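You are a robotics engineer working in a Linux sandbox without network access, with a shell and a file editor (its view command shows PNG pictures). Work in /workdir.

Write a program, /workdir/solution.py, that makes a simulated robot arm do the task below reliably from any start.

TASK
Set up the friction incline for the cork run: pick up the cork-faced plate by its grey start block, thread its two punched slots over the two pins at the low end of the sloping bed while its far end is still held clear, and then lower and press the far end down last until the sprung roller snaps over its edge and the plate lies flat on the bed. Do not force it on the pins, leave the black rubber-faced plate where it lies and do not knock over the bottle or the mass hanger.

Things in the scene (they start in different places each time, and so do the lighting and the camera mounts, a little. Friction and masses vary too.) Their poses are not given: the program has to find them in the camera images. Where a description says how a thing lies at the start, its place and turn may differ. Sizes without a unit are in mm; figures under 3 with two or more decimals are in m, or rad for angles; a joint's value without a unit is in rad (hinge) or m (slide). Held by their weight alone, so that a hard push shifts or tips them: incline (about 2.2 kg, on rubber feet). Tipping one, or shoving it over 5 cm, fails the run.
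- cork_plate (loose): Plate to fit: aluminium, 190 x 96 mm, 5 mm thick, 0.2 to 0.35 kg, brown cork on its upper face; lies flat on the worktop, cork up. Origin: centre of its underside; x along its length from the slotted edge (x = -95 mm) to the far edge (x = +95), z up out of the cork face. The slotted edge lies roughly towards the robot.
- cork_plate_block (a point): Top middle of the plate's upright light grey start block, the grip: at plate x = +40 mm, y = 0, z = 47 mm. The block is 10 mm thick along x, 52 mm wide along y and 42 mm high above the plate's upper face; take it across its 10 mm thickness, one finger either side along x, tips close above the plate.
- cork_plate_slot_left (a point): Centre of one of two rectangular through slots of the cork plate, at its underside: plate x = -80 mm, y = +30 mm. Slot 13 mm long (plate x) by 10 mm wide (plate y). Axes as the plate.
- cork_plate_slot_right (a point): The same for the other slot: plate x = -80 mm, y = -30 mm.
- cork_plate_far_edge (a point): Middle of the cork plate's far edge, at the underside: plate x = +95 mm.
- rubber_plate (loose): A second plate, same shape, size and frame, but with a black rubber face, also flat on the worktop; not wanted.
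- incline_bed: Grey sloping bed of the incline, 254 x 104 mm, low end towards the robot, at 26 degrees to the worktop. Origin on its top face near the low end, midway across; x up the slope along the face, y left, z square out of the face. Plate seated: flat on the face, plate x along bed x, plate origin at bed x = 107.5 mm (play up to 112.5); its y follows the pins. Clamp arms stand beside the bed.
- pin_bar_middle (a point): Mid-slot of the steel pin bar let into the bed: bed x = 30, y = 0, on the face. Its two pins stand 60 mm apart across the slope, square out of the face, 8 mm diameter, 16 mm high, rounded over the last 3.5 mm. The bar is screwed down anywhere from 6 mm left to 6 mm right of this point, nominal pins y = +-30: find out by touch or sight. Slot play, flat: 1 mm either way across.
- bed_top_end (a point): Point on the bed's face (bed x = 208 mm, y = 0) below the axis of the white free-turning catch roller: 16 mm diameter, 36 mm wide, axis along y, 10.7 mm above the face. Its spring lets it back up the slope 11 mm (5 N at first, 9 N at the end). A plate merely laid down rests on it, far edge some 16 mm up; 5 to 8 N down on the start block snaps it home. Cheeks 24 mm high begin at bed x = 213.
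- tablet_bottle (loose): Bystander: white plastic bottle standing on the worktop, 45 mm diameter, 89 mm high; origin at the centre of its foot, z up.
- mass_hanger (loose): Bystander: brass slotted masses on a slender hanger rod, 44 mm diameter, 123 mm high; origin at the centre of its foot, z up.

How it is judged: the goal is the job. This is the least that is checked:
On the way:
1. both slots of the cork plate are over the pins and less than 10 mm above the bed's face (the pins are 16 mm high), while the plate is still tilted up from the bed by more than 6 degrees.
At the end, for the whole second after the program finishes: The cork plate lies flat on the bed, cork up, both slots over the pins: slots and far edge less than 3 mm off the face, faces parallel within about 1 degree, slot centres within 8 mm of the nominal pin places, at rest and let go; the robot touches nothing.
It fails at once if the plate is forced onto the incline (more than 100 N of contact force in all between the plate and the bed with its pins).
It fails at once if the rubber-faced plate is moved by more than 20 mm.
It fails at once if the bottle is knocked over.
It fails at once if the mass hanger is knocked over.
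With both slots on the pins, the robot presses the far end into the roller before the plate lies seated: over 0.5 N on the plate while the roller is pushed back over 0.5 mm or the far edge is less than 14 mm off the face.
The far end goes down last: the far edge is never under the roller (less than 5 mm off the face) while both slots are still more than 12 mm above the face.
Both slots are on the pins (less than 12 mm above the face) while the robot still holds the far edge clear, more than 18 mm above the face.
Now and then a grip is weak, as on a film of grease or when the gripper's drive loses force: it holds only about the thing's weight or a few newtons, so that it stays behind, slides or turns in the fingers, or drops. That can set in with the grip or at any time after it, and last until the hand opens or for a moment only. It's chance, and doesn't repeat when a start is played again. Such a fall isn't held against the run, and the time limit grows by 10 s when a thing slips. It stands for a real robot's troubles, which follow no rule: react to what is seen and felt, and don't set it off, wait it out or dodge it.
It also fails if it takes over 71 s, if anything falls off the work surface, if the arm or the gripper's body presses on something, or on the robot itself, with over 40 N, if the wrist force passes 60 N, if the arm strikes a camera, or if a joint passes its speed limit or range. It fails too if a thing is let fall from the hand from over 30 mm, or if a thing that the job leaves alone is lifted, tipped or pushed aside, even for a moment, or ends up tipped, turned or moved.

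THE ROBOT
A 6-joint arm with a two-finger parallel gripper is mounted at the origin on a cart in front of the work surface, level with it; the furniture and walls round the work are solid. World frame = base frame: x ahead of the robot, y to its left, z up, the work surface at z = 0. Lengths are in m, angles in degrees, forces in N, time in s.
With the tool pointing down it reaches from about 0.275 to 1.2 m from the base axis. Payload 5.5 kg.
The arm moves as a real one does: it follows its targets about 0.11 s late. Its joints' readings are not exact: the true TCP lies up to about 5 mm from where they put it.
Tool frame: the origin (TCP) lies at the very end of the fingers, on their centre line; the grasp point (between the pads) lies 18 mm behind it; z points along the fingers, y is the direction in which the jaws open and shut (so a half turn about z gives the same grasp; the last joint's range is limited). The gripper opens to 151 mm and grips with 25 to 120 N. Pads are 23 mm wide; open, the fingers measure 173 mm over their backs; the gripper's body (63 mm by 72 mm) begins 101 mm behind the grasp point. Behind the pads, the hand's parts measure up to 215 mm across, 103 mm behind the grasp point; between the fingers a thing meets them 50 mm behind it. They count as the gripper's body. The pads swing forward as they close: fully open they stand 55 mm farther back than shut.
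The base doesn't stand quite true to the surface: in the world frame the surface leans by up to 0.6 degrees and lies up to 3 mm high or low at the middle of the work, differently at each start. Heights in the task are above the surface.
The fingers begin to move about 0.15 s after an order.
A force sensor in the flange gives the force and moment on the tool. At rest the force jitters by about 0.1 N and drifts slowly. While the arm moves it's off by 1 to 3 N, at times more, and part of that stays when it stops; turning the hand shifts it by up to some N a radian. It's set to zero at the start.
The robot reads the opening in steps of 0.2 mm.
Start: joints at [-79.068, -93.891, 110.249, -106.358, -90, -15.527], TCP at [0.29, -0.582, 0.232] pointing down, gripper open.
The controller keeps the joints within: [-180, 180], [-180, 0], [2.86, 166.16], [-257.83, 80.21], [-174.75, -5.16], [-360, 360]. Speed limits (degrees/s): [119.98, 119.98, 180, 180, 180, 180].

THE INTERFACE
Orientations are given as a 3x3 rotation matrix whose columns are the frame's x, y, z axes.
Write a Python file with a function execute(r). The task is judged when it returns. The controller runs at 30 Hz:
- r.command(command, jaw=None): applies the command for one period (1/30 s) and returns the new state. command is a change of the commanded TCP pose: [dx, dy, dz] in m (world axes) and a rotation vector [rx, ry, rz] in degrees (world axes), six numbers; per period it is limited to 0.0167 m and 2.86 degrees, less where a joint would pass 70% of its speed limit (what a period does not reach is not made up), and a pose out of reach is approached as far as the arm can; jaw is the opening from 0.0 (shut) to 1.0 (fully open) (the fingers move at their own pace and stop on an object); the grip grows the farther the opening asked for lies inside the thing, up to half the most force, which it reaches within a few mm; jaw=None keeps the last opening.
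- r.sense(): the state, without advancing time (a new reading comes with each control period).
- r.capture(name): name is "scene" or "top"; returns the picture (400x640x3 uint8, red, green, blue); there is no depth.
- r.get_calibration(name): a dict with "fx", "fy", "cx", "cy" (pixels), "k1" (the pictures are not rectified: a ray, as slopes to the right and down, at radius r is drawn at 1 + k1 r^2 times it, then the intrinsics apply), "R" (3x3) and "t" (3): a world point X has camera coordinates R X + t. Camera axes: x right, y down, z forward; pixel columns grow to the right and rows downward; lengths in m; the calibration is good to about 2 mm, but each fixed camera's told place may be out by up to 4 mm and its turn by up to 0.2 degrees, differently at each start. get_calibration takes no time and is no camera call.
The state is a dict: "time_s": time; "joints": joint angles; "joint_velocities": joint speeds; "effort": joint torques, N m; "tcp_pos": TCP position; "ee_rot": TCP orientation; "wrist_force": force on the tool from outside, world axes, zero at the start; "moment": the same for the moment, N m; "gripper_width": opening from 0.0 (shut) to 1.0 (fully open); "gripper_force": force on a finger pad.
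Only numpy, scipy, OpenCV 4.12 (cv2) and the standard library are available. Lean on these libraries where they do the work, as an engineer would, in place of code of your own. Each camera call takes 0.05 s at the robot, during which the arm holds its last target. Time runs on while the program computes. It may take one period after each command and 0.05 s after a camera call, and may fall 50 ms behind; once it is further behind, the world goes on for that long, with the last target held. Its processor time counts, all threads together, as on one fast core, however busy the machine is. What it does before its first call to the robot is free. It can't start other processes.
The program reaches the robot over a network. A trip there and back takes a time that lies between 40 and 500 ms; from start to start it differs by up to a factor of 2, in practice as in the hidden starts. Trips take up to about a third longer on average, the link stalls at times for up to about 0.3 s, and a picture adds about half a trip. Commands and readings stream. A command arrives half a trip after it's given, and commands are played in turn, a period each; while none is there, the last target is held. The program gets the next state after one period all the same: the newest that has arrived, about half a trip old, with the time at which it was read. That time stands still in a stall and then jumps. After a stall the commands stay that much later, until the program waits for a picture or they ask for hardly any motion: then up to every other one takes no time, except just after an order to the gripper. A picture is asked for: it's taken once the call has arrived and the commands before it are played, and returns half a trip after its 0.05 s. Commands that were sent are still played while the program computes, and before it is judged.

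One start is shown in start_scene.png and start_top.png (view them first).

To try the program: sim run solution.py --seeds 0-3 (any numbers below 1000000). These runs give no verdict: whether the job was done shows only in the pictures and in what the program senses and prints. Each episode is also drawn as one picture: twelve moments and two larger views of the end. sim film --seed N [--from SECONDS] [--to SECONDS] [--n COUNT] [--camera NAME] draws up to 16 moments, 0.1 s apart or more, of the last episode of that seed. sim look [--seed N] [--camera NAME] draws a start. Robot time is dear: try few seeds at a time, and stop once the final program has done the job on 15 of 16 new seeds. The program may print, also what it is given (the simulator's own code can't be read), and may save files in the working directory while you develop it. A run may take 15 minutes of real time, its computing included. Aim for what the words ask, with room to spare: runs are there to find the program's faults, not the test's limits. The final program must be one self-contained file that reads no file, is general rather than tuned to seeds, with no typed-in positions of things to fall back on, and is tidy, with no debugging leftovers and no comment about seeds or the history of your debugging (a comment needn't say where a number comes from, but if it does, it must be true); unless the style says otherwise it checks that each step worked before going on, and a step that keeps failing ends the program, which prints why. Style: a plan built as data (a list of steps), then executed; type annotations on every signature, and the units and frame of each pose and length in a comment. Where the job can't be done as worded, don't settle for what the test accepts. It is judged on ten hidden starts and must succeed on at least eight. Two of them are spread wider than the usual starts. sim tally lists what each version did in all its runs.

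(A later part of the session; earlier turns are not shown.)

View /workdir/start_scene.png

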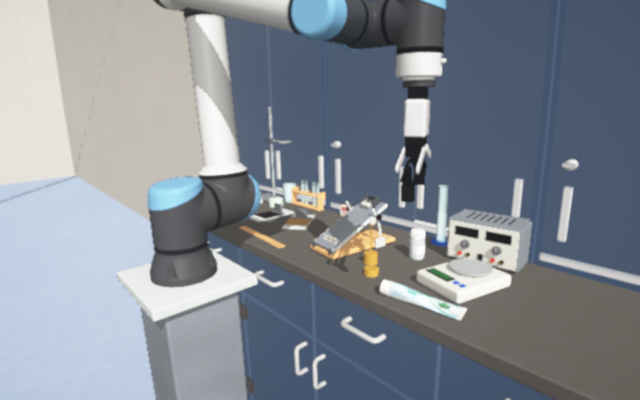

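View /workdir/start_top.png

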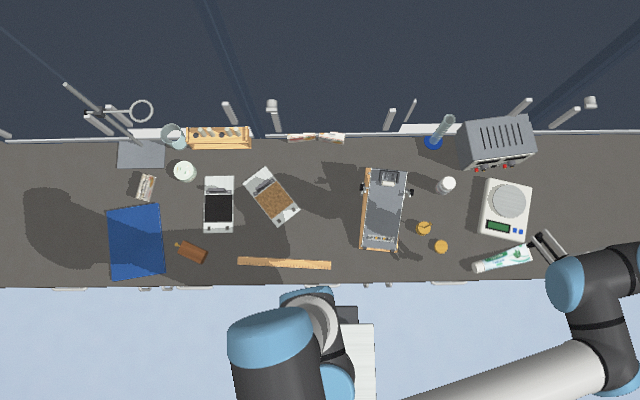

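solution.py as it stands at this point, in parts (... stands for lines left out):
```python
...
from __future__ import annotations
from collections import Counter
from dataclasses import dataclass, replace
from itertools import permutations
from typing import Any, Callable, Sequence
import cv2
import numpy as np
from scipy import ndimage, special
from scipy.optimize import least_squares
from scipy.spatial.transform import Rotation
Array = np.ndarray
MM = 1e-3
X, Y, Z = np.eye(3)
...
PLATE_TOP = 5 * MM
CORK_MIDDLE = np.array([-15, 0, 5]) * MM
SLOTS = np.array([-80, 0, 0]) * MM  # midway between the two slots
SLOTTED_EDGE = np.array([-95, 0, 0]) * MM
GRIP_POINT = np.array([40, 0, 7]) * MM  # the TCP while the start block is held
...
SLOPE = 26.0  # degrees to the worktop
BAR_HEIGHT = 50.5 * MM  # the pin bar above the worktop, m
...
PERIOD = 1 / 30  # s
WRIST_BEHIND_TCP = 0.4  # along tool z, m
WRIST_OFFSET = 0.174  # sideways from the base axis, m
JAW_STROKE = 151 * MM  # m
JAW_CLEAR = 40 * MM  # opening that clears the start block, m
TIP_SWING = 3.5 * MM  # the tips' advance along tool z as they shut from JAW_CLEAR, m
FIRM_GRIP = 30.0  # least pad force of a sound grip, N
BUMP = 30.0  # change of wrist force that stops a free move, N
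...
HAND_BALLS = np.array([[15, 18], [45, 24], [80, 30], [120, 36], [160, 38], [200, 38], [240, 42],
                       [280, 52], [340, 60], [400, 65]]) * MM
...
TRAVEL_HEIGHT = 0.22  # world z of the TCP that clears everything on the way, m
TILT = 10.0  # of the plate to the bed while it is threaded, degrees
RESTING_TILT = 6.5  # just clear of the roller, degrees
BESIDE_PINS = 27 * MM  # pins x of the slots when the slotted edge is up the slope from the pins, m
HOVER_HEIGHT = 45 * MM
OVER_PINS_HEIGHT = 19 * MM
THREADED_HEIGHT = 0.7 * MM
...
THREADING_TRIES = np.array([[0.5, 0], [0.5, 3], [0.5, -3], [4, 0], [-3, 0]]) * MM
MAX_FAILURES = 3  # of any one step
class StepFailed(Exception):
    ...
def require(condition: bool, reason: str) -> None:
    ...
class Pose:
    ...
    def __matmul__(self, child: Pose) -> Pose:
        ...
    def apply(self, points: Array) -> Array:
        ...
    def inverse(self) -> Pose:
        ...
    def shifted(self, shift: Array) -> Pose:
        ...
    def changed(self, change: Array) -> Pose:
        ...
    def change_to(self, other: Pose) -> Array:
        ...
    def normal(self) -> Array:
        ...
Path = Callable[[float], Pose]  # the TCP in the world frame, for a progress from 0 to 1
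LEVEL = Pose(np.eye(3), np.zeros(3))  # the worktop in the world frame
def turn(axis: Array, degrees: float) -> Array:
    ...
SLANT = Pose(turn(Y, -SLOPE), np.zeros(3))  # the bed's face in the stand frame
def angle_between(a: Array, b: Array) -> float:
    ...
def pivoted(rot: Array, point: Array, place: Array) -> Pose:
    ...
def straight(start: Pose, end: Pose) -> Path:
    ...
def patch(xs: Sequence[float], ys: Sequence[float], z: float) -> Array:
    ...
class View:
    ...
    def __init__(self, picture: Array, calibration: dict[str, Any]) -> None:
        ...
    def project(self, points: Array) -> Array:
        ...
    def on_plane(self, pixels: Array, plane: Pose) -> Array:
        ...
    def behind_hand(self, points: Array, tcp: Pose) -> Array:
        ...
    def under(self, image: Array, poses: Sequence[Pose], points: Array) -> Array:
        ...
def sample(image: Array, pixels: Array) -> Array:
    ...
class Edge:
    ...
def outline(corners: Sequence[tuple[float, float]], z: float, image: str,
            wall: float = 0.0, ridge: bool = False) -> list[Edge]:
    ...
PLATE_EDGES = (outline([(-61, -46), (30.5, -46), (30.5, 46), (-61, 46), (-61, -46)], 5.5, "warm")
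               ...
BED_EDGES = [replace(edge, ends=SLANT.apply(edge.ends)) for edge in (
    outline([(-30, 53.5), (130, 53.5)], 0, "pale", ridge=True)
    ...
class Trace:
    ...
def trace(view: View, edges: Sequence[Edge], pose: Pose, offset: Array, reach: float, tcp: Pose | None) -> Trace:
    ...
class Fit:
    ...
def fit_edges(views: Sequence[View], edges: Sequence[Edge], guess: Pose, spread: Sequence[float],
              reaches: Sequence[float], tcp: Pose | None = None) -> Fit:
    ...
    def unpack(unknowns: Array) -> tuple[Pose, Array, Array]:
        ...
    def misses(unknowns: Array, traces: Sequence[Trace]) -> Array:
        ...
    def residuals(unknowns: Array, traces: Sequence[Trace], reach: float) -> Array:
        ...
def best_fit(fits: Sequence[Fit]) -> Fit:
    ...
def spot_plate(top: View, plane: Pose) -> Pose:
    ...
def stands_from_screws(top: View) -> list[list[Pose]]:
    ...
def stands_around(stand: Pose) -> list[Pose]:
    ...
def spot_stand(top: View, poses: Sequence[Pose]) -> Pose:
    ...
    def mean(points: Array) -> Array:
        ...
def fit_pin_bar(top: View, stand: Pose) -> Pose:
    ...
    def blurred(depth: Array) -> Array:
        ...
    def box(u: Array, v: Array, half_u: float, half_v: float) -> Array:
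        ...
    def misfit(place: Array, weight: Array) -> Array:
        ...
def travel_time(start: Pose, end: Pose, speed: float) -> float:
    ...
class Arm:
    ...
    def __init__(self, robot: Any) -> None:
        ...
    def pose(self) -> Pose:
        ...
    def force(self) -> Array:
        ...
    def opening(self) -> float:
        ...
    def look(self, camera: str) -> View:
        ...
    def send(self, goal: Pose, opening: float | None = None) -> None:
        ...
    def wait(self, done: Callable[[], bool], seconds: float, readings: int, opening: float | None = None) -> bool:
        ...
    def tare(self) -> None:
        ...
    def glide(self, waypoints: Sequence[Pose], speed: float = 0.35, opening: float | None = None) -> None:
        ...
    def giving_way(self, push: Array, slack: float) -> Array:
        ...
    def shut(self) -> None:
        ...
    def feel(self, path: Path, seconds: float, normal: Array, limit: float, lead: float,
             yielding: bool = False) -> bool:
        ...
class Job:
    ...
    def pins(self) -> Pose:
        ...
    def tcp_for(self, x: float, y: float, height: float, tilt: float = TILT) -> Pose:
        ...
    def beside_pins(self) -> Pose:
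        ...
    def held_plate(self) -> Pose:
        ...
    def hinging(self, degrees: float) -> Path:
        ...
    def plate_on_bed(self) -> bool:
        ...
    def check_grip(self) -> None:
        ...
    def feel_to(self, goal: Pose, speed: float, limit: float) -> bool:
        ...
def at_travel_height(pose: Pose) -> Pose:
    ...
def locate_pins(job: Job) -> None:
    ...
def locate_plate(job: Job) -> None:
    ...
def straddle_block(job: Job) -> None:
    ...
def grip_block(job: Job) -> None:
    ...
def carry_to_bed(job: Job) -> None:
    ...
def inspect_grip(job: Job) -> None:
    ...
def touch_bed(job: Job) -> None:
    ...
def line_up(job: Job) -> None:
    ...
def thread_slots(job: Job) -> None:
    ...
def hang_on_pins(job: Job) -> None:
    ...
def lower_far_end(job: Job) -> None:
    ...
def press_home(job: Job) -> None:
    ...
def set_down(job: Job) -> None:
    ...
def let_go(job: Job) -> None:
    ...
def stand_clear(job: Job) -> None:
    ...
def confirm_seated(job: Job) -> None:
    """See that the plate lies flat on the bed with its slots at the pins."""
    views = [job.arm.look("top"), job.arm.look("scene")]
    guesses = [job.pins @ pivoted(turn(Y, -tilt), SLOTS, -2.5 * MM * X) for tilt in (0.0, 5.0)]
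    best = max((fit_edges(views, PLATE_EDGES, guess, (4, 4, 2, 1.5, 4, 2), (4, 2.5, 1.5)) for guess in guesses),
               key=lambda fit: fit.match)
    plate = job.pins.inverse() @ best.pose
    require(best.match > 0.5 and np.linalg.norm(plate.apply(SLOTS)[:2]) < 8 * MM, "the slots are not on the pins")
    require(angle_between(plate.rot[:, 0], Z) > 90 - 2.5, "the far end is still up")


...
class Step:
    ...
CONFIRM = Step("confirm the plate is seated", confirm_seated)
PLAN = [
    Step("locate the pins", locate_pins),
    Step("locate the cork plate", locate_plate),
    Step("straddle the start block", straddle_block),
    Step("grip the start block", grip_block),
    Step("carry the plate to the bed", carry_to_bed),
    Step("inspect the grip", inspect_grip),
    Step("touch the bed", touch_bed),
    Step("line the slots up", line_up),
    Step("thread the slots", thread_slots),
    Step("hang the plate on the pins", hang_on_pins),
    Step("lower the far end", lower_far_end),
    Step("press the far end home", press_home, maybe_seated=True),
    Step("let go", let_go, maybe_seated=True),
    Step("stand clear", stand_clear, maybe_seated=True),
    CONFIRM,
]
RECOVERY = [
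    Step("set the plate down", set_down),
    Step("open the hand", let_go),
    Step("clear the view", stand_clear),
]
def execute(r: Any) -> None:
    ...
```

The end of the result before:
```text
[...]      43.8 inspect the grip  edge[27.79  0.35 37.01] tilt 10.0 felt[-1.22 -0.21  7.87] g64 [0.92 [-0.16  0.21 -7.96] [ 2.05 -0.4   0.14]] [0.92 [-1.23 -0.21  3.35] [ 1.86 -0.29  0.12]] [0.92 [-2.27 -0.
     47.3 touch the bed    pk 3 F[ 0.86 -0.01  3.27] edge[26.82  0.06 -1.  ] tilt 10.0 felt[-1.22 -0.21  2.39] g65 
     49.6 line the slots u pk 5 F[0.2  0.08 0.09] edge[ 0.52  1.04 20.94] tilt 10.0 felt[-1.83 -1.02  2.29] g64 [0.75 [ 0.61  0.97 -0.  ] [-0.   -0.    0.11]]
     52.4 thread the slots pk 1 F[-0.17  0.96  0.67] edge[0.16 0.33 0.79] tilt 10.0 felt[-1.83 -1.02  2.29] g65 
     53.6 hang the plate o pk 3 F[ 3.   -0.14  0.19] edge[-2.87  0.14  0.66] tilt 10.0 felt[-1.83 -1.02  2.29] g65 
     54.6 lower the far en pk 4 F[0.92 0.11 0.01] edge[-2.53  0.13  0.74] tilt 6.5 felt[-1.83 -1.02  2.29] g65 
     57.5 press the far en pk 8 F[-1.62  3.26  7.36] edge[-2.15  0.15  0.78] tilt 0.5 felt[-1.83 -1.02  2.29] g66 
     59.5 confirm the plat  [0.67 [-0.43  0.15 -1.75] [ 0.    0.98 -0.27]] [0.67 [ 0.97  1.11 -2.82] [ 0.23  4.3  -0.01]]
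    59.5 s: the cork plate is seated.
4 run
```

```bash
cd /workdir; sed -i 's/Z) > 90 - 2.5, "the far end/Z) > 90 - 3.0, "the far end/' solution.py; awk 'length>120{print FILENAME": "FNR}' solution.py; python3 -m pyflakes solution.py 2>&1 | head; sed -n '1,75p;395,800p' solution.py
```

```text
"""Fit the cork-faced plate on the friction incline: slots over the pins first, far end under the roller last.

The cameras find the plate and the pin bar. Over the bed the held plate is looked at again and touched
down once, so that the errors of the cameras, the joints and the worktop drop out. The job is the list
PLAN. When a step fails, RECOVERY puts the plate down and clears the view, and the plan starts over.

Units: m, degrees, N, s, and pixels in pictures, unless a comment says mm. Frames:
  world  the robot's base: x ahead, y left, z up, the worktop at z = 0
  tool   origin (TCP) at the finger tips, z along the fingers, y along the jaws' travel
  plate  origin at the middle of its underside, x towards the far edge, z out of the cork
  pins   origin on the bed's face midway between the pins, x up the slope, z out of the face
  stand  the incline's: origin between the two screws of the pin bar, x level towards the high end, z up
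"""
from __future__ import annotations

from collections import Counter
from dataclasses import dataclass, replace
from itertools import permutations
from typing import Any, Callable, Sequence

import cv2
import numpy as np
from scipy import ndimage, special
from scipy.optimize import least_squares
from scipy.spatial.transform import Rotation

Array = np.ndarray
MM = 1e-3
X, Y, Z = np.eye(3)

# Plate frame, m.
PLATE_TOP = 5 * MM
CORK_MIDDLE = np.array([-15, 0, 5]) * MM
SLOTS = np.array([-80, 0, 0]) * MM  # midway between the two slots
SLOTTED_EDGE = np.array([-95, 0, 0]) * MM
GRIP_POINT = np.array([40, 0, 7]) * MM  # the TCP while the start block is held

# The incline.
SLOPE = 26.0  # degrees to the worktop
BAR_HEIGHT = 50.5 * MM  # the pin bar above the worktop, m

# The robot.
PERIOD = 1 / 30  # s
WRIST_BEHIND_TCP = 0.4  # along tool z, m
WRIST_OFFSET = 0.174  # sideways from the base axis, m
JAW_STROKE = 151 * MM  # m
JAW_CLEAR = 40 * MM  # opening that clears the start block, m
TIP_SWING = 3.5 * MM  # the tips' advance along tool z as they shut from JAW_CLEAR, m
FIRM_GRIP = 30.0  # least pad force of a sound grip, N
BUMP = 30.0  # change of wrist force that stops a free move, N
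# The hand as balls on the tool's axis: distance behind the TCP and radius, m.
HAND_BALLS = np.array([[15, 18], [45, 24], [80, 30], [120, 36], [160, 38], [200, 38], [240, 42],
                       [280, 52], [340, 60], [400, 65]]) * MM

# The way on to the pins. Heights are those of the slotted edge along pins z, m.
TRAVEL_HEIGHT = 0.22  # world z of the TCP that clears everything on the way, m
TILT = 10.0  # of the plate to the bed while it is threaded, degrees
RESTING_TILT = 6.5  # just clear of the roller, degrees
BESIDE_PINS = 27 * MM  # pins x of the slots when the slotted edge is up the slope from the pins, m
HOVER_HEIGHT = 45 * MM
OVER_PINS_HEIGHT = 19 * MM
THREADED_HEIGHT = 0.7 * MM
# Places tried in turn for the slots, pins x and y, m.
THREADING_TRIES = np.array([[0.5, 0], [0.5, 3], [0.5, -3], [4, 0], [-3, 0]]) * MM

MAX_FAILURES = 3  # of any one step


class StepFailed(Exception):
    """A step's check did not hold; the message says why."""


def require(condition: bool, reason: str) -> None:
    if not condition:
        raise StepFailed(reason)
        off_pins = 1 - 0.85 * blurred(7 - np.hypot((x - place[0] + 2) / 1.3, abs(y - place[2]) - 30))
        place = least_squares(misfit, place, args=(off_pins,), loss="soft_l1", f_scale=8, xtol=1e-3).x
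    require(abs(place[2] - place[1]) < 9, "the pin bar is not where its screws allow")
    return SLANT.shifted(SLANT.apply(np.array([place[0], place[2], 0]) * MM))


# ------------------------------------------------------------------------------------------------ motion

def travel_time(start: Pose, end: Pose, speed: float) -> float:
    """Seconds for a straight move between world TCP poses at speed (m/s), slower if the joints need it."""
    change, pieces = start.change_to(end), 8
    poses = map(straight(start, end), np.linspace(0, 1, pieces + 1))
    x, y, _ = np.array([pose.pos - WRIST_BEHIND_TCP * pose.normal for pose in poses]).T
    base_joint = np.degrees(np.arctan2(y, x) - np.arcsin(np.minimum(1, WRIST_OFFSET / np.hypot(x, y))))
    turn_speed, base_speed = 45.0, 60.0  # degrees/s
    return max(np.linalg.norm(change[:3]) / speed, np.linalg.norm(change[3:]) / turn_speed,
               abs(np.diff(base_joint)).max() * pieces / base_speed, PERIOD)


class Arm:
    """The robot, driven by poses of the TCP in the world frame as its joints report it."""

    def __init__(self, robot: Any) -> None:
        self.robot = robot
        self.state = robot.sense()
        self.fresh = True  # the state is newer than the one before it
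        self.goal = self.pose  # the commanded TCP
        self.holding = False
        self.weakest = 0.0  # least pad force since the grip was last known to be good, N
        self.rest_force = self.force  # world, N
        self.sag = np.zeros(3)  # the TCP's offset from the goal at rest, world, m

    @property
    def pose(self) -> Pose:
        return Pose(np.array(self.state["ee_rot"]), np.array(self.state["tcp_pos"]))

    @property
    def force(self) -> Array:
        return np.array(self.state["wrist_force"])

    @property
    def opening(self) -> float:
        """Between the pads, m."""
        return self.state["gripper_width"] * JAW_STROKE

    def look(self, camera: str) -> View:
        return View(self.robot.capture(camera), self.robot.get_calibration(camera))

    def send(self, goal: Pose, opening: float | None = None) -> None:
        """Command one period; opening in m."""
        before = self.state["time_s"]
        self.state = self.robot.command(self.goal.change_to(goal), None if opening is None else opening / JAW_STROKE)
        self.fresh = self.state["time_s"] > before
        self.goal = goal
        self.weakest = min(self.weakest, self.state["gripper_force"])
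        if self.holding and self.opening < 4 * MM:
            self.holding = False
            raise StepFailed("the plate slipped out of the fingers")

    def wait(self, done: Callable[[], bool], seconds: float, readings: int, opening: float | None = None) -> bool:
        """Stand still until done() holds for so many new readings in a row; False if the time runs out."""
        streak = 0
        for _ in range(round(seconds / PERIOD)):
            self.send(self.goal, opening)
            streak = streak + self.fresh if done() else 0
            if streak >= readings:
                return True
        return False

    def tare(self) -> None:
        """Take the present force and sag as those of the hand touching nothing."""
        forces = []
        for _ in range(4):
            self.send(self.goal)
            forces.append(self.force)
        self.rest_force = np.mean(forces, axis=0)
        self.sag = self.pose.pos - self.goal.pos

    def glide(self, waypoints: Sequence[Pose], speed: float = 0.35, opening: float | None = None) -> None:
        """Move freely past the waypoints, corners rounded, and come to rest at the last; speed in m/s."""
        start, start_force = self.goal, self.force
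        poses = [start, *waypoints]
        changes = np.array([start.change_to(pose) for pose in poses])
        times = np.cumsum([0] + [travel_time(a, b, speed) for a, b in zip(poses, waypoints)])
        blend = 0.06  # s
        ticks = np.arange(-3 * blend, times[-1] + 3 * blend, PERIOD)
        track = np.stack([np.interp(ticks, times, column) for column in changes.T], axis=1)
        for change in ndimage.gaussian_filter1d(track, blend / PERIOD, axis=0, mode="nearest"):
            self.send(start.changed(change), opening)
            require(np.linalg.norm(self.force - start_force) < BUMP, "the hand ran into something")
        self.send(waypoints[-1])
        if not self.wait(lambda: np.linalg.norm(self.pose.pos - self.goal.pos) < 1.2 * MM, 1.5, 3):
            self.goal = self.pose
            raise StepFailed("the arm did not get where it was sent")

    def giving_way(self, push: Array, slack: float) -> Array:
        """This period's shift (world, m) in giving way to as much of a push as exceeds slack, N."""
        excess = push * max(0.0, 1 - slack / (np.linalg.norm(push) + 1e-9))
        return self.fresh * excess * 0.4 * MM * PERIOD

    def shut(self) -> None:
        """Shut the jaws gently, moving with them if one finger meets something that stays put."""
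        jaws, opening = self.goal.rot[:, 1], 0.7 * JAW_CLEAR
        for _ in range(round(6.0 / PERIOD)):
            push = (self.force - self.rest_force) @ jaws
            if abs(push) < 5.0:
                opening -= 0.5 * MM
            if opening < 5 * MM:
                break
            self.send(self.goal.shifted(self.giving_way(push * jaws, 3.0)), opening)
        self.wait(lambda: self.state["gripper_force"] > FIRM_GRIP, 1.0, 3, opening=0.0)

    def feel(self, path: Path, seconds: float, normal: Array, limit: float, lead: float,
             yielding: bool = False) -> bool:
        """Follow a path until pushed along the world normal by limit (N); True if that stopped it.

        The goal never runs more than lead (m) ahead of the reported TCP, which bounds the force however
        late the readings are, and it is taken back on contact. If yielding, the hand gives way to forces
        square to the normal.
        """
        progress, overtime, give = 0.0, 0.0, np.zeros(3)
        for _ in range(round((3 * seconds + 2) / PERIOD)):
            push = self.force - self.rest_force
            if push @ normal > limit:
                self.send(Pose(self.goal.rot, self.pose.pos - self.sag))
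                return True
            if yielding:
                give += self.giving_way(push - (push @ normal) * normal, 1.5)
            lag = np.linalg.norm(self.goal.pos + self.sag - self.pose.pos)
            if progress == 1:
                overtime += PERIOD * self.fresh
                if lag < 0.3 * MM or overtime > 0.3:
                    return False
            elif lag < lead:
                progress = min(1.0, progress + PERIOD / seconds)
            self.send(path(progress).shifted(give))
        raise StepFailed("the hand is held up")


# ------------------------------------------------------------------------------------------------- steps

@dataclass
class Job:
    """What the steps know and hand on."""
    arm: Arm
    stand: Pose | None = None  # the stand frame in the world, as the top camera has it
    bar: Pose | None = None  # the pins frame in the stand frame
    felt: Pose | None = None  # the pins frame in the world, as the arm's readings have it
    plate: Pose | None = None  # the lying plate in the world, as the top camera has it
    grip: Pose | None = None  # the TCP in the plate frame
    put_down: Pose | None = None  # world TCP at which the held plate can be let go
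    moved: bool = False  # the plate may no longer lie flat on the worktop

    @property
    def pins(self) -> Pose:
        """The pins frame in the world, as the top camera has it."""
        return self.stand @ self.bar

    def tcp_for(self, x: float, y: float, height: float, tilt: float = TILT) -> Pose:
        """World TCP for the slots at pins x, y and the slotted edge at a height (m), tilted by degrees."""
        edge = np.array([x + SLOTTED_EDGE[0] - SLOTS[0], y, height])
        return self.felt @ pivoted(turn(Y, -tilt), SLOTTED_EDGE, edge) @ self.grip

    def beside_pins(self) -> Pose:
        """World TCP that lays the plate on the bed where the pins keep it from sliding off."""
        return self.tcp_for(BESIDE_PINS, 0, -8 * MM, RESTING_TILT + 1.5)

    def held_plate(self) -> Pose:
        """The held plate in the pins frame, by the arm's readings."""
        return self.felt.inverse() @ self.arm.pose @ self.grip.inverse()

    def hinging(self, degrees: float) -> Path:
        """From here, raise the held plate's far end by degrees about its slotted edge."""
        plate = self.arm.goal @ self.grip.inverse()
        return lambda progress: plate @ pivoted(turn(Y, -degrees * progress), SLOTTED_EDGE, SLOTTED_EDGE) @ self.grip

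    def plate_on_bed(self) -> bool:
        """Whether the lying plate is on the incline's bed."""
        x, y, _ = self.pins.inverse().apply(self.plate.pos)
        return 0 < x < 0.2 and abs(y) < 0.05 and angle_between(self.plate.normal, self.pins.normal) < 15

    def check_grip(self) -> None:
        require(self.arm.weakest > FIRM_GRIP and self.arm.opening < 12 * MM, "the grip is not firm")

    def feel_to(self, goal: Pose, speed: float, limit: float) -> bool:
        """Move straight to a world TCP pose at speed (m/s); True if limit (N) against the motion stopped it."""
        way = goal.pos - self.arm.goal.pos
        length = np.linalg.norm(way) + 1e-9
        return self.arm.feel(straight(self.arm.goal, goal), length / speed, -way / length, limit, 0.22 * speed)


def at_travel_height(pose: Pose) -> Pose:
    """The world pose raised to the travel height, unless it is higher."""
    return pose.shifted(max(0.0, TRAVEL_HEIGHT - pose.pos[2]) * Z)


def locate_pins(job: Job) -> None:
    """Find the incline, and the first time also the pin bar on it: later the plate may cover the bar."""
    top = job.arm.look("top")
    candidates = [stands_around(job.stand)] if job.stand else stands_from_screws(top)
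    fit = max((fit_edges([top], BED_EDGES, spot_stand(top, poses), (3, 3, 0.01, 0.01, 0.01, 3), (3, 1.5, 1))
               for poses in candidates), key=lambda fit: fit.match)
    require(fit.match > 0.45, "the bed's outline does not match")
    job.bar = job.bar or fit_pin_bar(top, fit.pose)
    job.stand = fit.pose


def locate_plate(job: Job) -> None:
    """Find the cork plate: flat on the worktop or, once it has been moved, also leaning or on the bed."""
    top = job.arm.look("top")
    views = [top, job.arm.look("scene")] if job.moved else [top]
    flat = spot_plate(top, LEVEL)
    best = fit_edges(views, PLATE_EDGES, flat, (10, 10, 0.01, 0.01, 0.01, 5), (5, 2.5, 1.5))
    if job.moved:
        on_bed = spot_plate(top, job.pins @ pivoted(turn(Y, -RESTING_TILT), SLOTS, np.zeros(3)))
        sight = (top.eye - flat.pos) / np.linalg.norm(top.eye - flat.pos)
        leaning = [pivoted(turn(axis, lean) @ flat.rot, CORK_MIDDLE, flat.apply(CORK_MIDDLE) + 20 * MM * sight)
                   for axis in flat.rot.T[:2] for lean in (-15, 15)]
        fits = [fit_edges(views, PLATE_EDGES, guess, (10, 10, 8, 8, 8, 6), (6, 4, 2.5, 1.5))
                for guess in ([on_bed] if best.match > 0.8 else [on_bed, flat, *leaning])]
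        best = best_fit([best, *fits])
    require(best.match > 0.45, "the cork plate is not to be seen")
    job.plate = best.pose


def straddle_block(job: Job) -> None:
    """Bring a finger down either side of the start block, until the shut tips will be just above the plate."""
    arm, up = job.arm, job.plate.normal
    grips = [Pose(np.column_stack([side * Y, side * X, -Z]), GRIP_POINT) for side in (-1, 1)]
    job.grip = min(grips, key=lambda grip: np.linalg.norm(arm.goal.change_to(job.plate @ grip)[3:]))
    grasp = job.plate @ job.grip
    arm.glide([at_travel_height(grasp.shifted(0.07 * up)), grasp.shifted(0.06 * up), grasp.shifted(7 * MM * up)],
              speed=0.45, opening=JAW_CLEAR)
    arm.tare()
    if job.plate_on_bed():  # it may rest on the roller, which a touch would trip
        touched = job.feel_to(grasp.shifted(2 * MM * up), 0.005, 2.0)
    else:
        touched = job.feel_to(grasp.shifted(-18 * MM * up), 0.006, 3.0)
        require(touched, "the finger tips did not reach the plate")
    if touched:
        above = arm.pose.shifted((TIP_SWING + GRIP_POINT[2] - PLATE_TOP) * up)
        arm.send(Pose(grasp.rot, above.pos))
        require(arm.wait(lambda: abs((arm.pose.pos - above.pos) @ up) < 0.5 * MM, 1.0, 1), "the hand is caught")


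def grip_block(job: Job) -> None:
    arm = job.arm
    job.moved = True
    arm.shut()
    arm.weakest = arm.state["gripper_force"]
    require(arm.opening > 4 * MM, "the fingers shut on nothing")
    job.check_grip()
    arm.holding, job.put_down, job.felt = True, arm.goal, job.pins


def carry_to_bed(job: Job) -> None:
    """Lift the plate and bring it, tilted, over the bed just up the slope from the pins."""
    arm, hover = job.arm, job.tcp_for(BESIDE_PINS, 0, HOVER_HEIGHT)
    if job.plate_on_bed():
        up = job.pins.normal
        raise_by = max(0.0, TILT - angle_between(job.plate.normal, up))
        stuck = (arm.feel(job.hinging(raise_by), 1.0, -up, BUMP, 5 * MM, yielding=True)
                 or arm.feel(straight(arm.goal, arm.goal.shifted(20 * MM * up)), 1.2, -up, BUMP, 4 * MM, yielding=True))
        require(not stuck, "the plate is caught on the incline")
        arm.glide([arm.goal.shifted(25 * MM * up), hover], speed=0.15)
    else:
        nearly_level = Pose(job.tcp_for(0, 0, 0, tilt=10 - SLOPE).rot, hover.pos)
        arm.glide([at_travel_height(arm.goal), at_travel_height(nearly_level), hover])
    job.put_down = job.beside_pins()


def inspect_grip(job: Job) -> None:
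    """See with both cameras how the plate hangs in the hand, and take out the cameras' offset to the arm."""
    arm = job.arm
    views = [arm.look("top"), arm.look("scene")]
    expected = job.pins @ job.held_plate()
    fits = [fit_edges(views, PLATE_EDGES, expected.shifted(-slid * expected.normal), (8, 8, 8, 6, 4, 3),
                      (5, 2.5, 1.5), arm.pose) for slid in (0, 14 * MM, 28 * MM)]
    best = best_fit(fits)
    require(best.match > 0.5, "the held plate is not to be seen")
    error = expected.change_to(best.pose)
    if np.linalg.norm(error[3:]) > 5.5 or abs(error[:3] @ expected.normal) > 14 * MM:
        job.grip = best.pose.inverse() @ arm.pose
        job.put_down = job.beside_pins()
        raise StepFailed("the plate has shifted in the fingers")
    arm.weakest = arm.state["gripper_force"]
    job.check_grip()
    job.felt = job.felt.shifted(-error[:3])
    job.put_down = job.beside_pins()


def touch_bed(job: Job) -> None:
    """Touch the slotted edge down beside the pins, to learn where the bed's face is."""
    arm, up = job.arm, job.pins.normal
    arm.glide([job.tcp_for(BESIDE_PINS, 0, 14 * MM)], speed=0.06)
    arm.tare()
    require(job.feel_to(job.tcp_for(BESIDE_PINS, 0, -18 * MM), 0.011, 2.5), "the plate did not meet the bed")
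    job.check_grip()
    bent = 1.0 * MM  # what the grip has given by then
    job.felt = job.felt.shifted((job.held_plate().apply(SLOTTED_EDGE)[2] + bent) * up)
    require((job.felt.pos - job.pins.pos) @ up < 13 * MM, "the plate hangs low in the fingers")


def line_up(job: Job) -> None:
    """Hold the slots over the pins and correct their place in the bed's plane by the top camera."""
    arm = job.arm
    arm.glide([job.tcp_for(BESIDE_PINS, 0, OVER_PINS_HEIGHT + 3 * MM)], speed=0.08)
    arm.tare()
    job.check_grip()
    require(not job.feel_to(job.tcp_for(0, 0, OVER_PINS_HEIGHT + 2 * MM), 0.022, 5.0), "the plate runs into the pins")
    top = arm.look("top")
    expected = job.pins @ job.held_plate()
    fit = fit_edges([top], PLATE_EDGES, expected, (5, 5, 0.01, 0.01, 0.01, 0.7), (3, 1.5, 1), arm.pose)
    error = fit.pose.apply(SLOTS) - expected.apply(SLOTS)  # world, m
    require(fit.match > 0.5 and np.linalg.norm(error) < 10 * MM, "the plate is not where the hand should hold it")
    job.check_grip()
    job.felt = job.felt.shifted(-error)


def thread_slots(job: Job) -> None:
    """Lower the slots over the pins, far end high, giving way sideways and backing off if they land on top."""
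    arm, up = job.arm, job.pins.normal
    for x, y in THREADING_TRIES:
        arm.glide([job.tcp_for(x, y, OVER_PINS_HEIGHT)], speed=0.05)
        arm.tare()
        arm.feel(straight(arm.goal, job.tcp_for(x, y, THREADED_HEIGHT)), 1.8, up, 5.0, 2.5 * MM, yielding=True)
        height = job.held_plate().apply(SLOTTED_EDGE)[2]
        if height < 10 * MM:  # below the pins' tips: no way sideways any more
            job.put_down = job.hinging(RESTING_TILT - TILT)(1.0)
        job.check_grip()
        if height < 6.5 * MM:
            return
        job.put_down = job.beside_pins()
        require(not job.feel_to(arm.goal.shifted((OVER_PINS_HEIGHT - height) * up), 0.015, 10.0),
                "the plate is caught on the pins")
    raise StepFailed("the slots do not go over the pins")


def hang_on_pins(job: Job) -> None:
    """Draw the plate down the slope until the pins hold it, which shows that they are in the slots."""
    job.arm.tare()
    require(job.feel_to(job.arm.goal.shifted(-7 * MM * job.pins.rot[:, 0]), 0.004, 2.5), "no pins are felt")
    job.put_down = job.hinging(RESTING_TILT - TILT)(1.0)


def lower_far_end(job: Job) -> None:
    """Hinge the plate down to just above the roller."""
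    blocked = job.arm.feel(job.hinging(RESTING_TILT - TILT), 0.8, job.pins.normal, 15.0, 3 * MM, yielding=True)
    require(not blocked, "the plate binds on the pins")


def press_home(job: Job) -> None:
    """Press the far end past the roller, then on until the bed is felt."""
    arm, up = job.arm, job.pins.normal
    job.put_down = None
    blocked = arm.feel(job.hinging(2.0 - RESTING_TILT), 1.3, up, 30.0, 3.5 * MM, yielding=True)
    require(not blocked, "the roller does not give way")
    require(arm.feel(job.hinging(-5.0), 3.5, up, 5.0, 1.0 * MM, yielding=True), "the plate did not meet the bed")


def set_down(job: Job) -> None:
    """If the plate is still held in the air, feel over to its resting place, as far as it will go, and down."""
    arm, place = job.arm, job.put_down
    if arm.holding and place is not None:
        up = job.pins.normal if angle_between(-place.normal, Z) > SLOPE / 2 else Z
        height = max(0.0, (arm.goal.pos - place.pos) @ up)  # m
        if height > 0.08:
            arm.glide([place.shifted(height * up), place.shifted(0.06 * up)], speed=0.2)
            height = 0.06
        arm.tare()
        if np.linalg.norm(arm.goal.pos - place.pos - height * up) > 4 * MM:
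            job.feel_to(Pose(arm.goal.rot, place.pos + height * up), 0.012, 5.0)
        job.feel_to(Pose(place.rot, arm.goal.pos - height * up), 0.016, 6.0)


def let_go(job: Job) -> None:
    arm = job.arm
    arm.holding = False
    require(arm.wait(lambda: arm.opening > JAW_CLEAR - 3 * MM, 1.5, 1, opening=JAW_CLEAR), "the hand does not open")


def stand_clear(job: Job) -> None:
    """Draw the fingers back and wait high to the right of the incline, out of both cameras' way."""
    arm = job.arm
    if job.grip is not None:
        back = arm.goal.shifted(-0.06 * arm.goal.normal)
        aside = Pose(job.stand.rot @ job.grip.rot, job.stand.pos + [0.02, -0.24, TRAVEL_HEIGHT])  # world, m
        arm.glide([back, at_travel_height(back), aside])


def confirm_seated(job: Job) -> None:
    """See that the plate lies flat on the bed with its slots at the pins."""
    views = [job.arm.look("top"), job.arm.look("scene")]
    guesses = [job.pins @ pivoted(turn(Y, -tilt), SLOTS, -2.5 * MM * X) for tilt in (0.0, 5.0)]
    best = max((fit_edges(views, PLATE_EDGES, guess, (4, 4, 2, 1.5, 4, 2), (4, 2.5, 1.5)) for guess in guesses),
               key=lambda fit: fit.match)
    plate = job.pins.inverse() @ best.pose
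    require(best.match > 0.5 and np.linalg.norm(plate.apply(SLOTS)[:2]) < 8 * MM, "the slots are not on the pins")
    require(angle_between(plate.rot[:, 0], Z) > 90 - 3.0, "the far end is still up")


# -------------------------------------------------------------------------------------------------- plan

@dataclass(frozen=True)
class Step:
    name: str
```

```bash
cd /workdir; cat > ed6.py <<'E'
exec(open('ed.py').read().split("rep('BUMP")[0])
rep('''        for _ in range(4):
            self.send(self.goal)
            forces.append(self.force)
''','''        while len(forces) < 4:
            self.send(self.goal)
            if self.fresh:
                forces.append(self.force)
''')
rep("grasp.shifted(7 * MM * up)]","grasp.shifted(9 * MM * up)]")
rep('''def grip_block(job: Job) -> None:
''','''def grip_block(job: Job) -> None:
    """Shut the jaws on the start block."""
''')
rep('''def let_go(job: Job) -> None:
''','''def let_go(job: Job) -> None:
    """Open the jaws clear of the start block."""
''')
rep('''    arm, hover = job.arm, job.tcp_for(BESIDE_PINS, 0, HOVER_HEIGHT)
''','''    arm, hover = job.arm, job.tcp_for(BESIDE_PINS, 0, HOVER_HEIGHT)  # world TCP
''')
rep('''    grasp = job.plate @ job.grip
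''','''    grasp = job.plate @ job.grip  # world TCP
''')
rep('''    expected = job.pins @ job.held_plate()
    fits''','''    expected = job.pins @ job.held_plate()  # the plate in the world
    fits''')
rep('''    expected = job.pins @ job.held_plate()
    fit =''','''    expected = job.pins @ job.held_plate()  # the plate in the world
    fit =''')
rep('''    error = expected.change_to(best.pose)
''','''    error = expected.change_to(best.pose)  # world, m and degrees
''')
rep('''    plate = job.pins.inverse() @ best.pose
''','''    plate = job.pins.inverse() @ best.pose  # pins frame
''')
rep('''        height = job.held_plate().apply(SLOTTED_EDGE)[2]
''','''        height = job.held_plate().apply(SLOTTED_EDGE)[2]  # pins z, m
''')
rep("what the grip has given by then","what the grip has given by then, pins z, m")
open('solution.py','w').write(s)
E
python3 ed6.py; awk 'length>120{print FILENAME": "FNR}' solution.py; sim run solution.py --seeds 2000-2015 | grep -v printed
```

```text
seed 2000: ran (27.89 s, 0.24 s of it while the program computed)
  peaks (forces smoothed over 0.04 s; joint_speed as a share of its limit): {'wrist_N': 18.6, 'joint_speed': 0.44}
    26.2 s: the cork plate is seated.
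seed 2001: ran (29.62 s, 0.23 s of it while the program computed)
  peaks (forces smoothed over 0.04 s; joint_speed as a share of its limit): {'wrist_N': 14.89, 'joint_speed': 0.45}
    27.9 s: the cork plate is seated.
seed 2002: ran (27.73 s, 0.23 s of it while the program computed)
  peaks (forces smoothed over 0.04 s; joint_speed as a share of its limit): {'wrist_N': 20.43, 'joint_speed': 0.48}
    26.0 s: the cork plate is seated.
seed 2003: ran (27.94 s, 0.18 s of it while the program computed)
  peaks (forces smoothed over 0.04 s; joint_speed as a share of its limit): {'wrist_N': 19.28, 'joint_speed': 0.44}
    26.1 s: the cork plate is seated.
seed 2004: ran (26.81 s, 0.2 s of it while the program computed)
  peaks (forces smoothed over 0.04 s; joint_speed as a share of its limit): {'wrist_N': 14.88, 'joint_speed': 0.46}
    25.2 s: the cork plate is seated.
seed 2005: ran (28.03 s, 0.22 s of it while the program computed)
  peaks (forces smoothed over 0.04 s; joint_speed as a share of its limit): {'wrist_N': 16.35, 'joint_speed': 0.49}
    26.4 s: the cork plate is seated.
seed 2006: ran (29.54 s, 0.23 s of it while the program computed)
  peaks (forces smoothed over 0.04 s; joint_speed as a share of its limit): {'wrist_N': 15.37, 'joint_speed': 0.5}
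    27.8 s: the cork plate is seated.
seed 2007: ran (29.82 s, 0.21 s of it while the program computed)
  peaks (forces smoothed over 0.04 s; joint_speed as a share of its limit): {'wrist_N': 24.6, 'joint_speed': 0.51}
    28.1 s: the cork plate is seated.
seed 2008: ran (28.89 s, 0.23 s of it while the program computed)
  peaks (forces smoothed over 0.04 s; joint_speed as a share of its limit): {'wrist_N': 21.23, 'joint_speed': 0.48}
    27.2 s: the cork plate is seated.
seed 2009: ran (29.22 s, 0.2 s of it while the program computed)
  peaks (forces smoothed over 0.04 s; joint_speed as a share of its limit): {'wrist_N': 18.92, 'joint_speed': 0.51}
    27.5 s: the cork plate is seated.
seed 2010: ran (27.77 s, 0.22 s of it while the program computed)
  peaks (forces smoothed over 0.04 s; joint_speed as a share of its limit): {'wrist_N': 17.1, 'joint_speed': 0.45}
    26.1 s: the cork plate is seated.
seed 2011: ran (27.2 s, 0.21 s of it while the program computed)
  peaks (forces smoothed over 0.04 s; joint_speed as a share of its limit): {'wrist_N': 21.16, 'joint_speed': 0.43}
    25.5 s: the cork plate is seated.
seed 2012: ran (26.73 s, 0.2 s of it while the program computed)
  peaks (forces smoothed over 0.04 s; joint_speed as a share of its limit): {'wrist_N': 16.0, 'joint_speed': 0.46}
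    25.1 s: the cork plate is seated.
seed 2013: ran (27.21 s, 0.2 s of it while the program computed)
  peaks (forces smoothed over 0.04 s; joint_speed as a share of its limit): {'wrist_N': 19.93, 'joint_speed': 0.45}
    25.6 s: the cork plate is seated.
seed 2014: ran (39.29 s, 0.38 s of it while the program computed)
  peaks (forces smoothed over 0.04 s; joint_speed as a share of its limit): {'wrist_N': 15.55, 'joint_speed': 0.43}
    8.2 s: could not carry the plate to the bed: the plate slipped out of the fingers
    37.6 s: the cork plate is seated.
seed 2015: ran (29.34 s, 0.23 s of it while the program computed)
  peaks (forces smoothed over 0.04 s; joint_speed as a share of its limit): {'wrist_N': 17.97, 'joint_speed': 0.51}
    27.7 s: the cork plate is seated.
seed 2000 drawn, picture: /workdir/pics/film_101_2000.png
seed 2001 drawn, picture: /workdir/pics/film_101_2001.png
seed 2002 drawn, picture: /workdir/pics/film_101_2002.png
seed 2003 drawn, picture: /workdir/pics/film_101_2003.png
seed 2004 drawn, picture: /workdir/pics/film_101_2004.png
seed 2005 drawn, picture: /workdir/pics/film_101_2005.png
seed 2006 drawn, picture: /workdir/pics/film_101_2006.png
seed 2007 drawn, picture: /workdir/pics/film_101_2007.png
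seed 2008 drawn, picture: /workdir/pics/film_101_2008.png
seed 2009 drawn, picture: /workdir/pics/film_101_2009.png
seed 2010 drawn, picture: /workdir/pics/film_101_2010.png
seed 2011 drawn, picture: /workdir/pics/film_101_2011.png
seed 2012 drawn, picture: /workdir/pics/film_101_2012.png
seed 2013 drawn, picture: /workdir/pics/film_101_2013.png
seed 2014 drawn, picture: /workdir/pics/film_101_2014.png
seed 2015 drawn, picture: /workdir/pics/film_101_2015.png
16 run
```

```bash
cd /workdir; python3 -c "
import cv2,numpy as np
T=[]
for s in range(2000,2016):
    im=cv2.imread(f'pics/film_101_{s}.png')
    a=cv2.resize(im[800:980,270:420],None,fx=1.5,fy=1.5,interpolation=cv2.INTER_CUBIC); b=cv2.resize(im[850:985,865:1000],None,fx=2,fy=2,interpolation=cv2.INTER_CUBIC)
    T.append(np.hstack([a,b]))
cv2.imwrite('a.png',np.vstack([np.hstack(T[k:k+4]) for k in range(0,16,4)]))
"; sim tally
```

View /workdir/a.png

```text
version 1, cap.py: 2 runs, on seeds 0-1; peak wrist force 0 N, highest fall 0 mm, largest shift of a thing to be left alone 0 mm
version 2, cap.py: 12 runs, on seeds 0-11; peak wrist force 0 N, highest fall 0 mm, largest shift of a thing to be left alone 0 mm
version 3, e1.py: 2 runs, on seeds 0-1; peak wrist force 34 N, highest fall 0 mm, largest shift of a thing to be left alone 0 mm
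version 4, dev.py: 2 runs, on seeds 2-3; peak wrist force 38 N, highest fall 0 mm, largest shift of a thing to be left alone 0 mm
version 5, dev.py: 8 runs, on seeds 4-11; peak wrist force 26 N, highest fall 0 mm, largest shift of a thing to be left alone 0 mm
version 6, devi.py: 6 runs, on seeds 0-5; peak wrist force 30 N, highest fall 158 mm, largest shift of a thing to be left alone 0 mm
version 7, cap.py: 40 runs, on seeds 100-139; peak wrist force 0 N, highest fall 0 mm, largest shift of a thing to be left alone 0 mm
version 8, devi.py: 7 runs, on seeds 3,6-11; peak wrist force 41 N, highest fall 45 mm, largest shift of a thing to be left alone 0 mm
version 9, dev.py: 2 runs, on seeds 109,125; peak wrist force 20 N, highest fall 0 mm, largest shift of a thing to be left alone 0 mm
version 10, devi.py: 4 runs, on seeds 0-3; peak wrist force 20 N, highest fall 0 mm, largest shift of a thing to be left alone 0 mm
version 11, solution.py as it stands: 16 runs, on seeds 2000-2015; peak wrist force 25 N, highest fall 0 mm, largest shift of a thing to be left alone 0 mm
```

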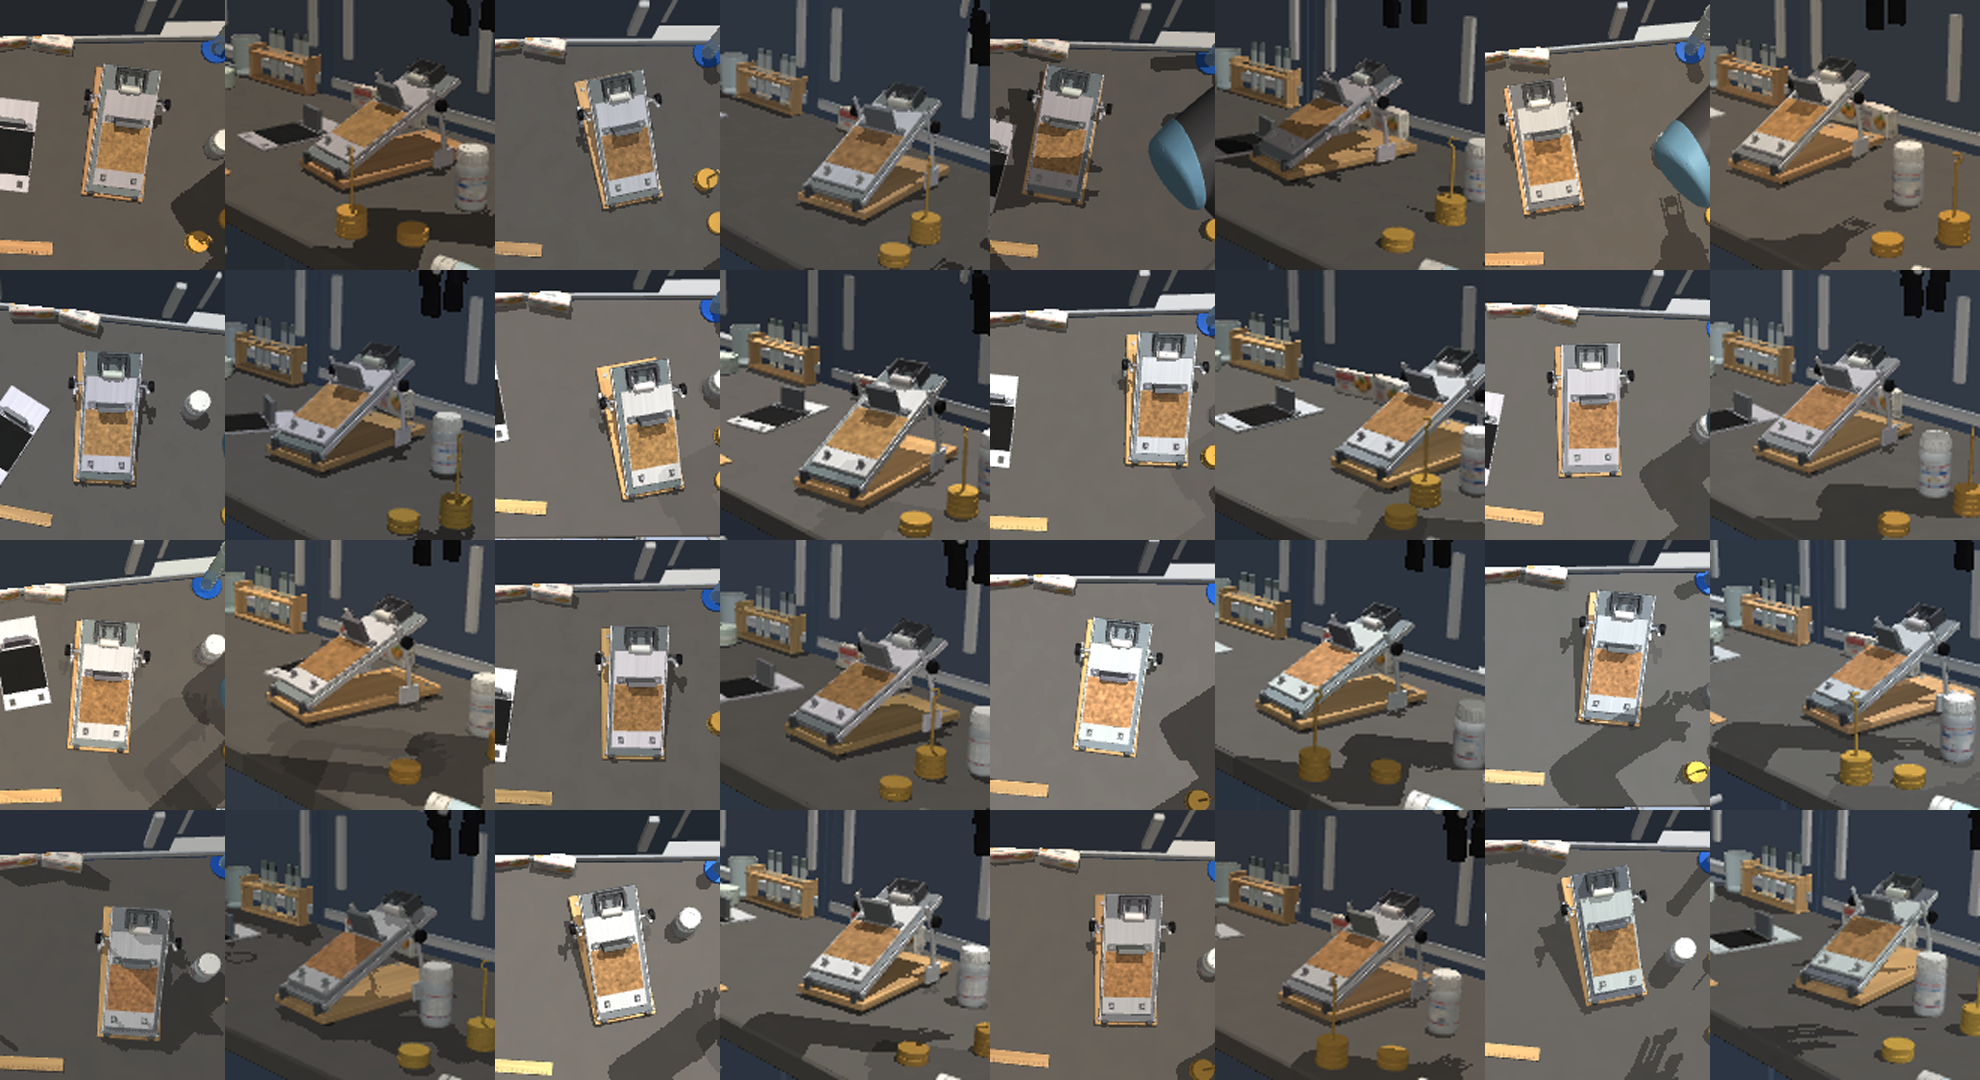

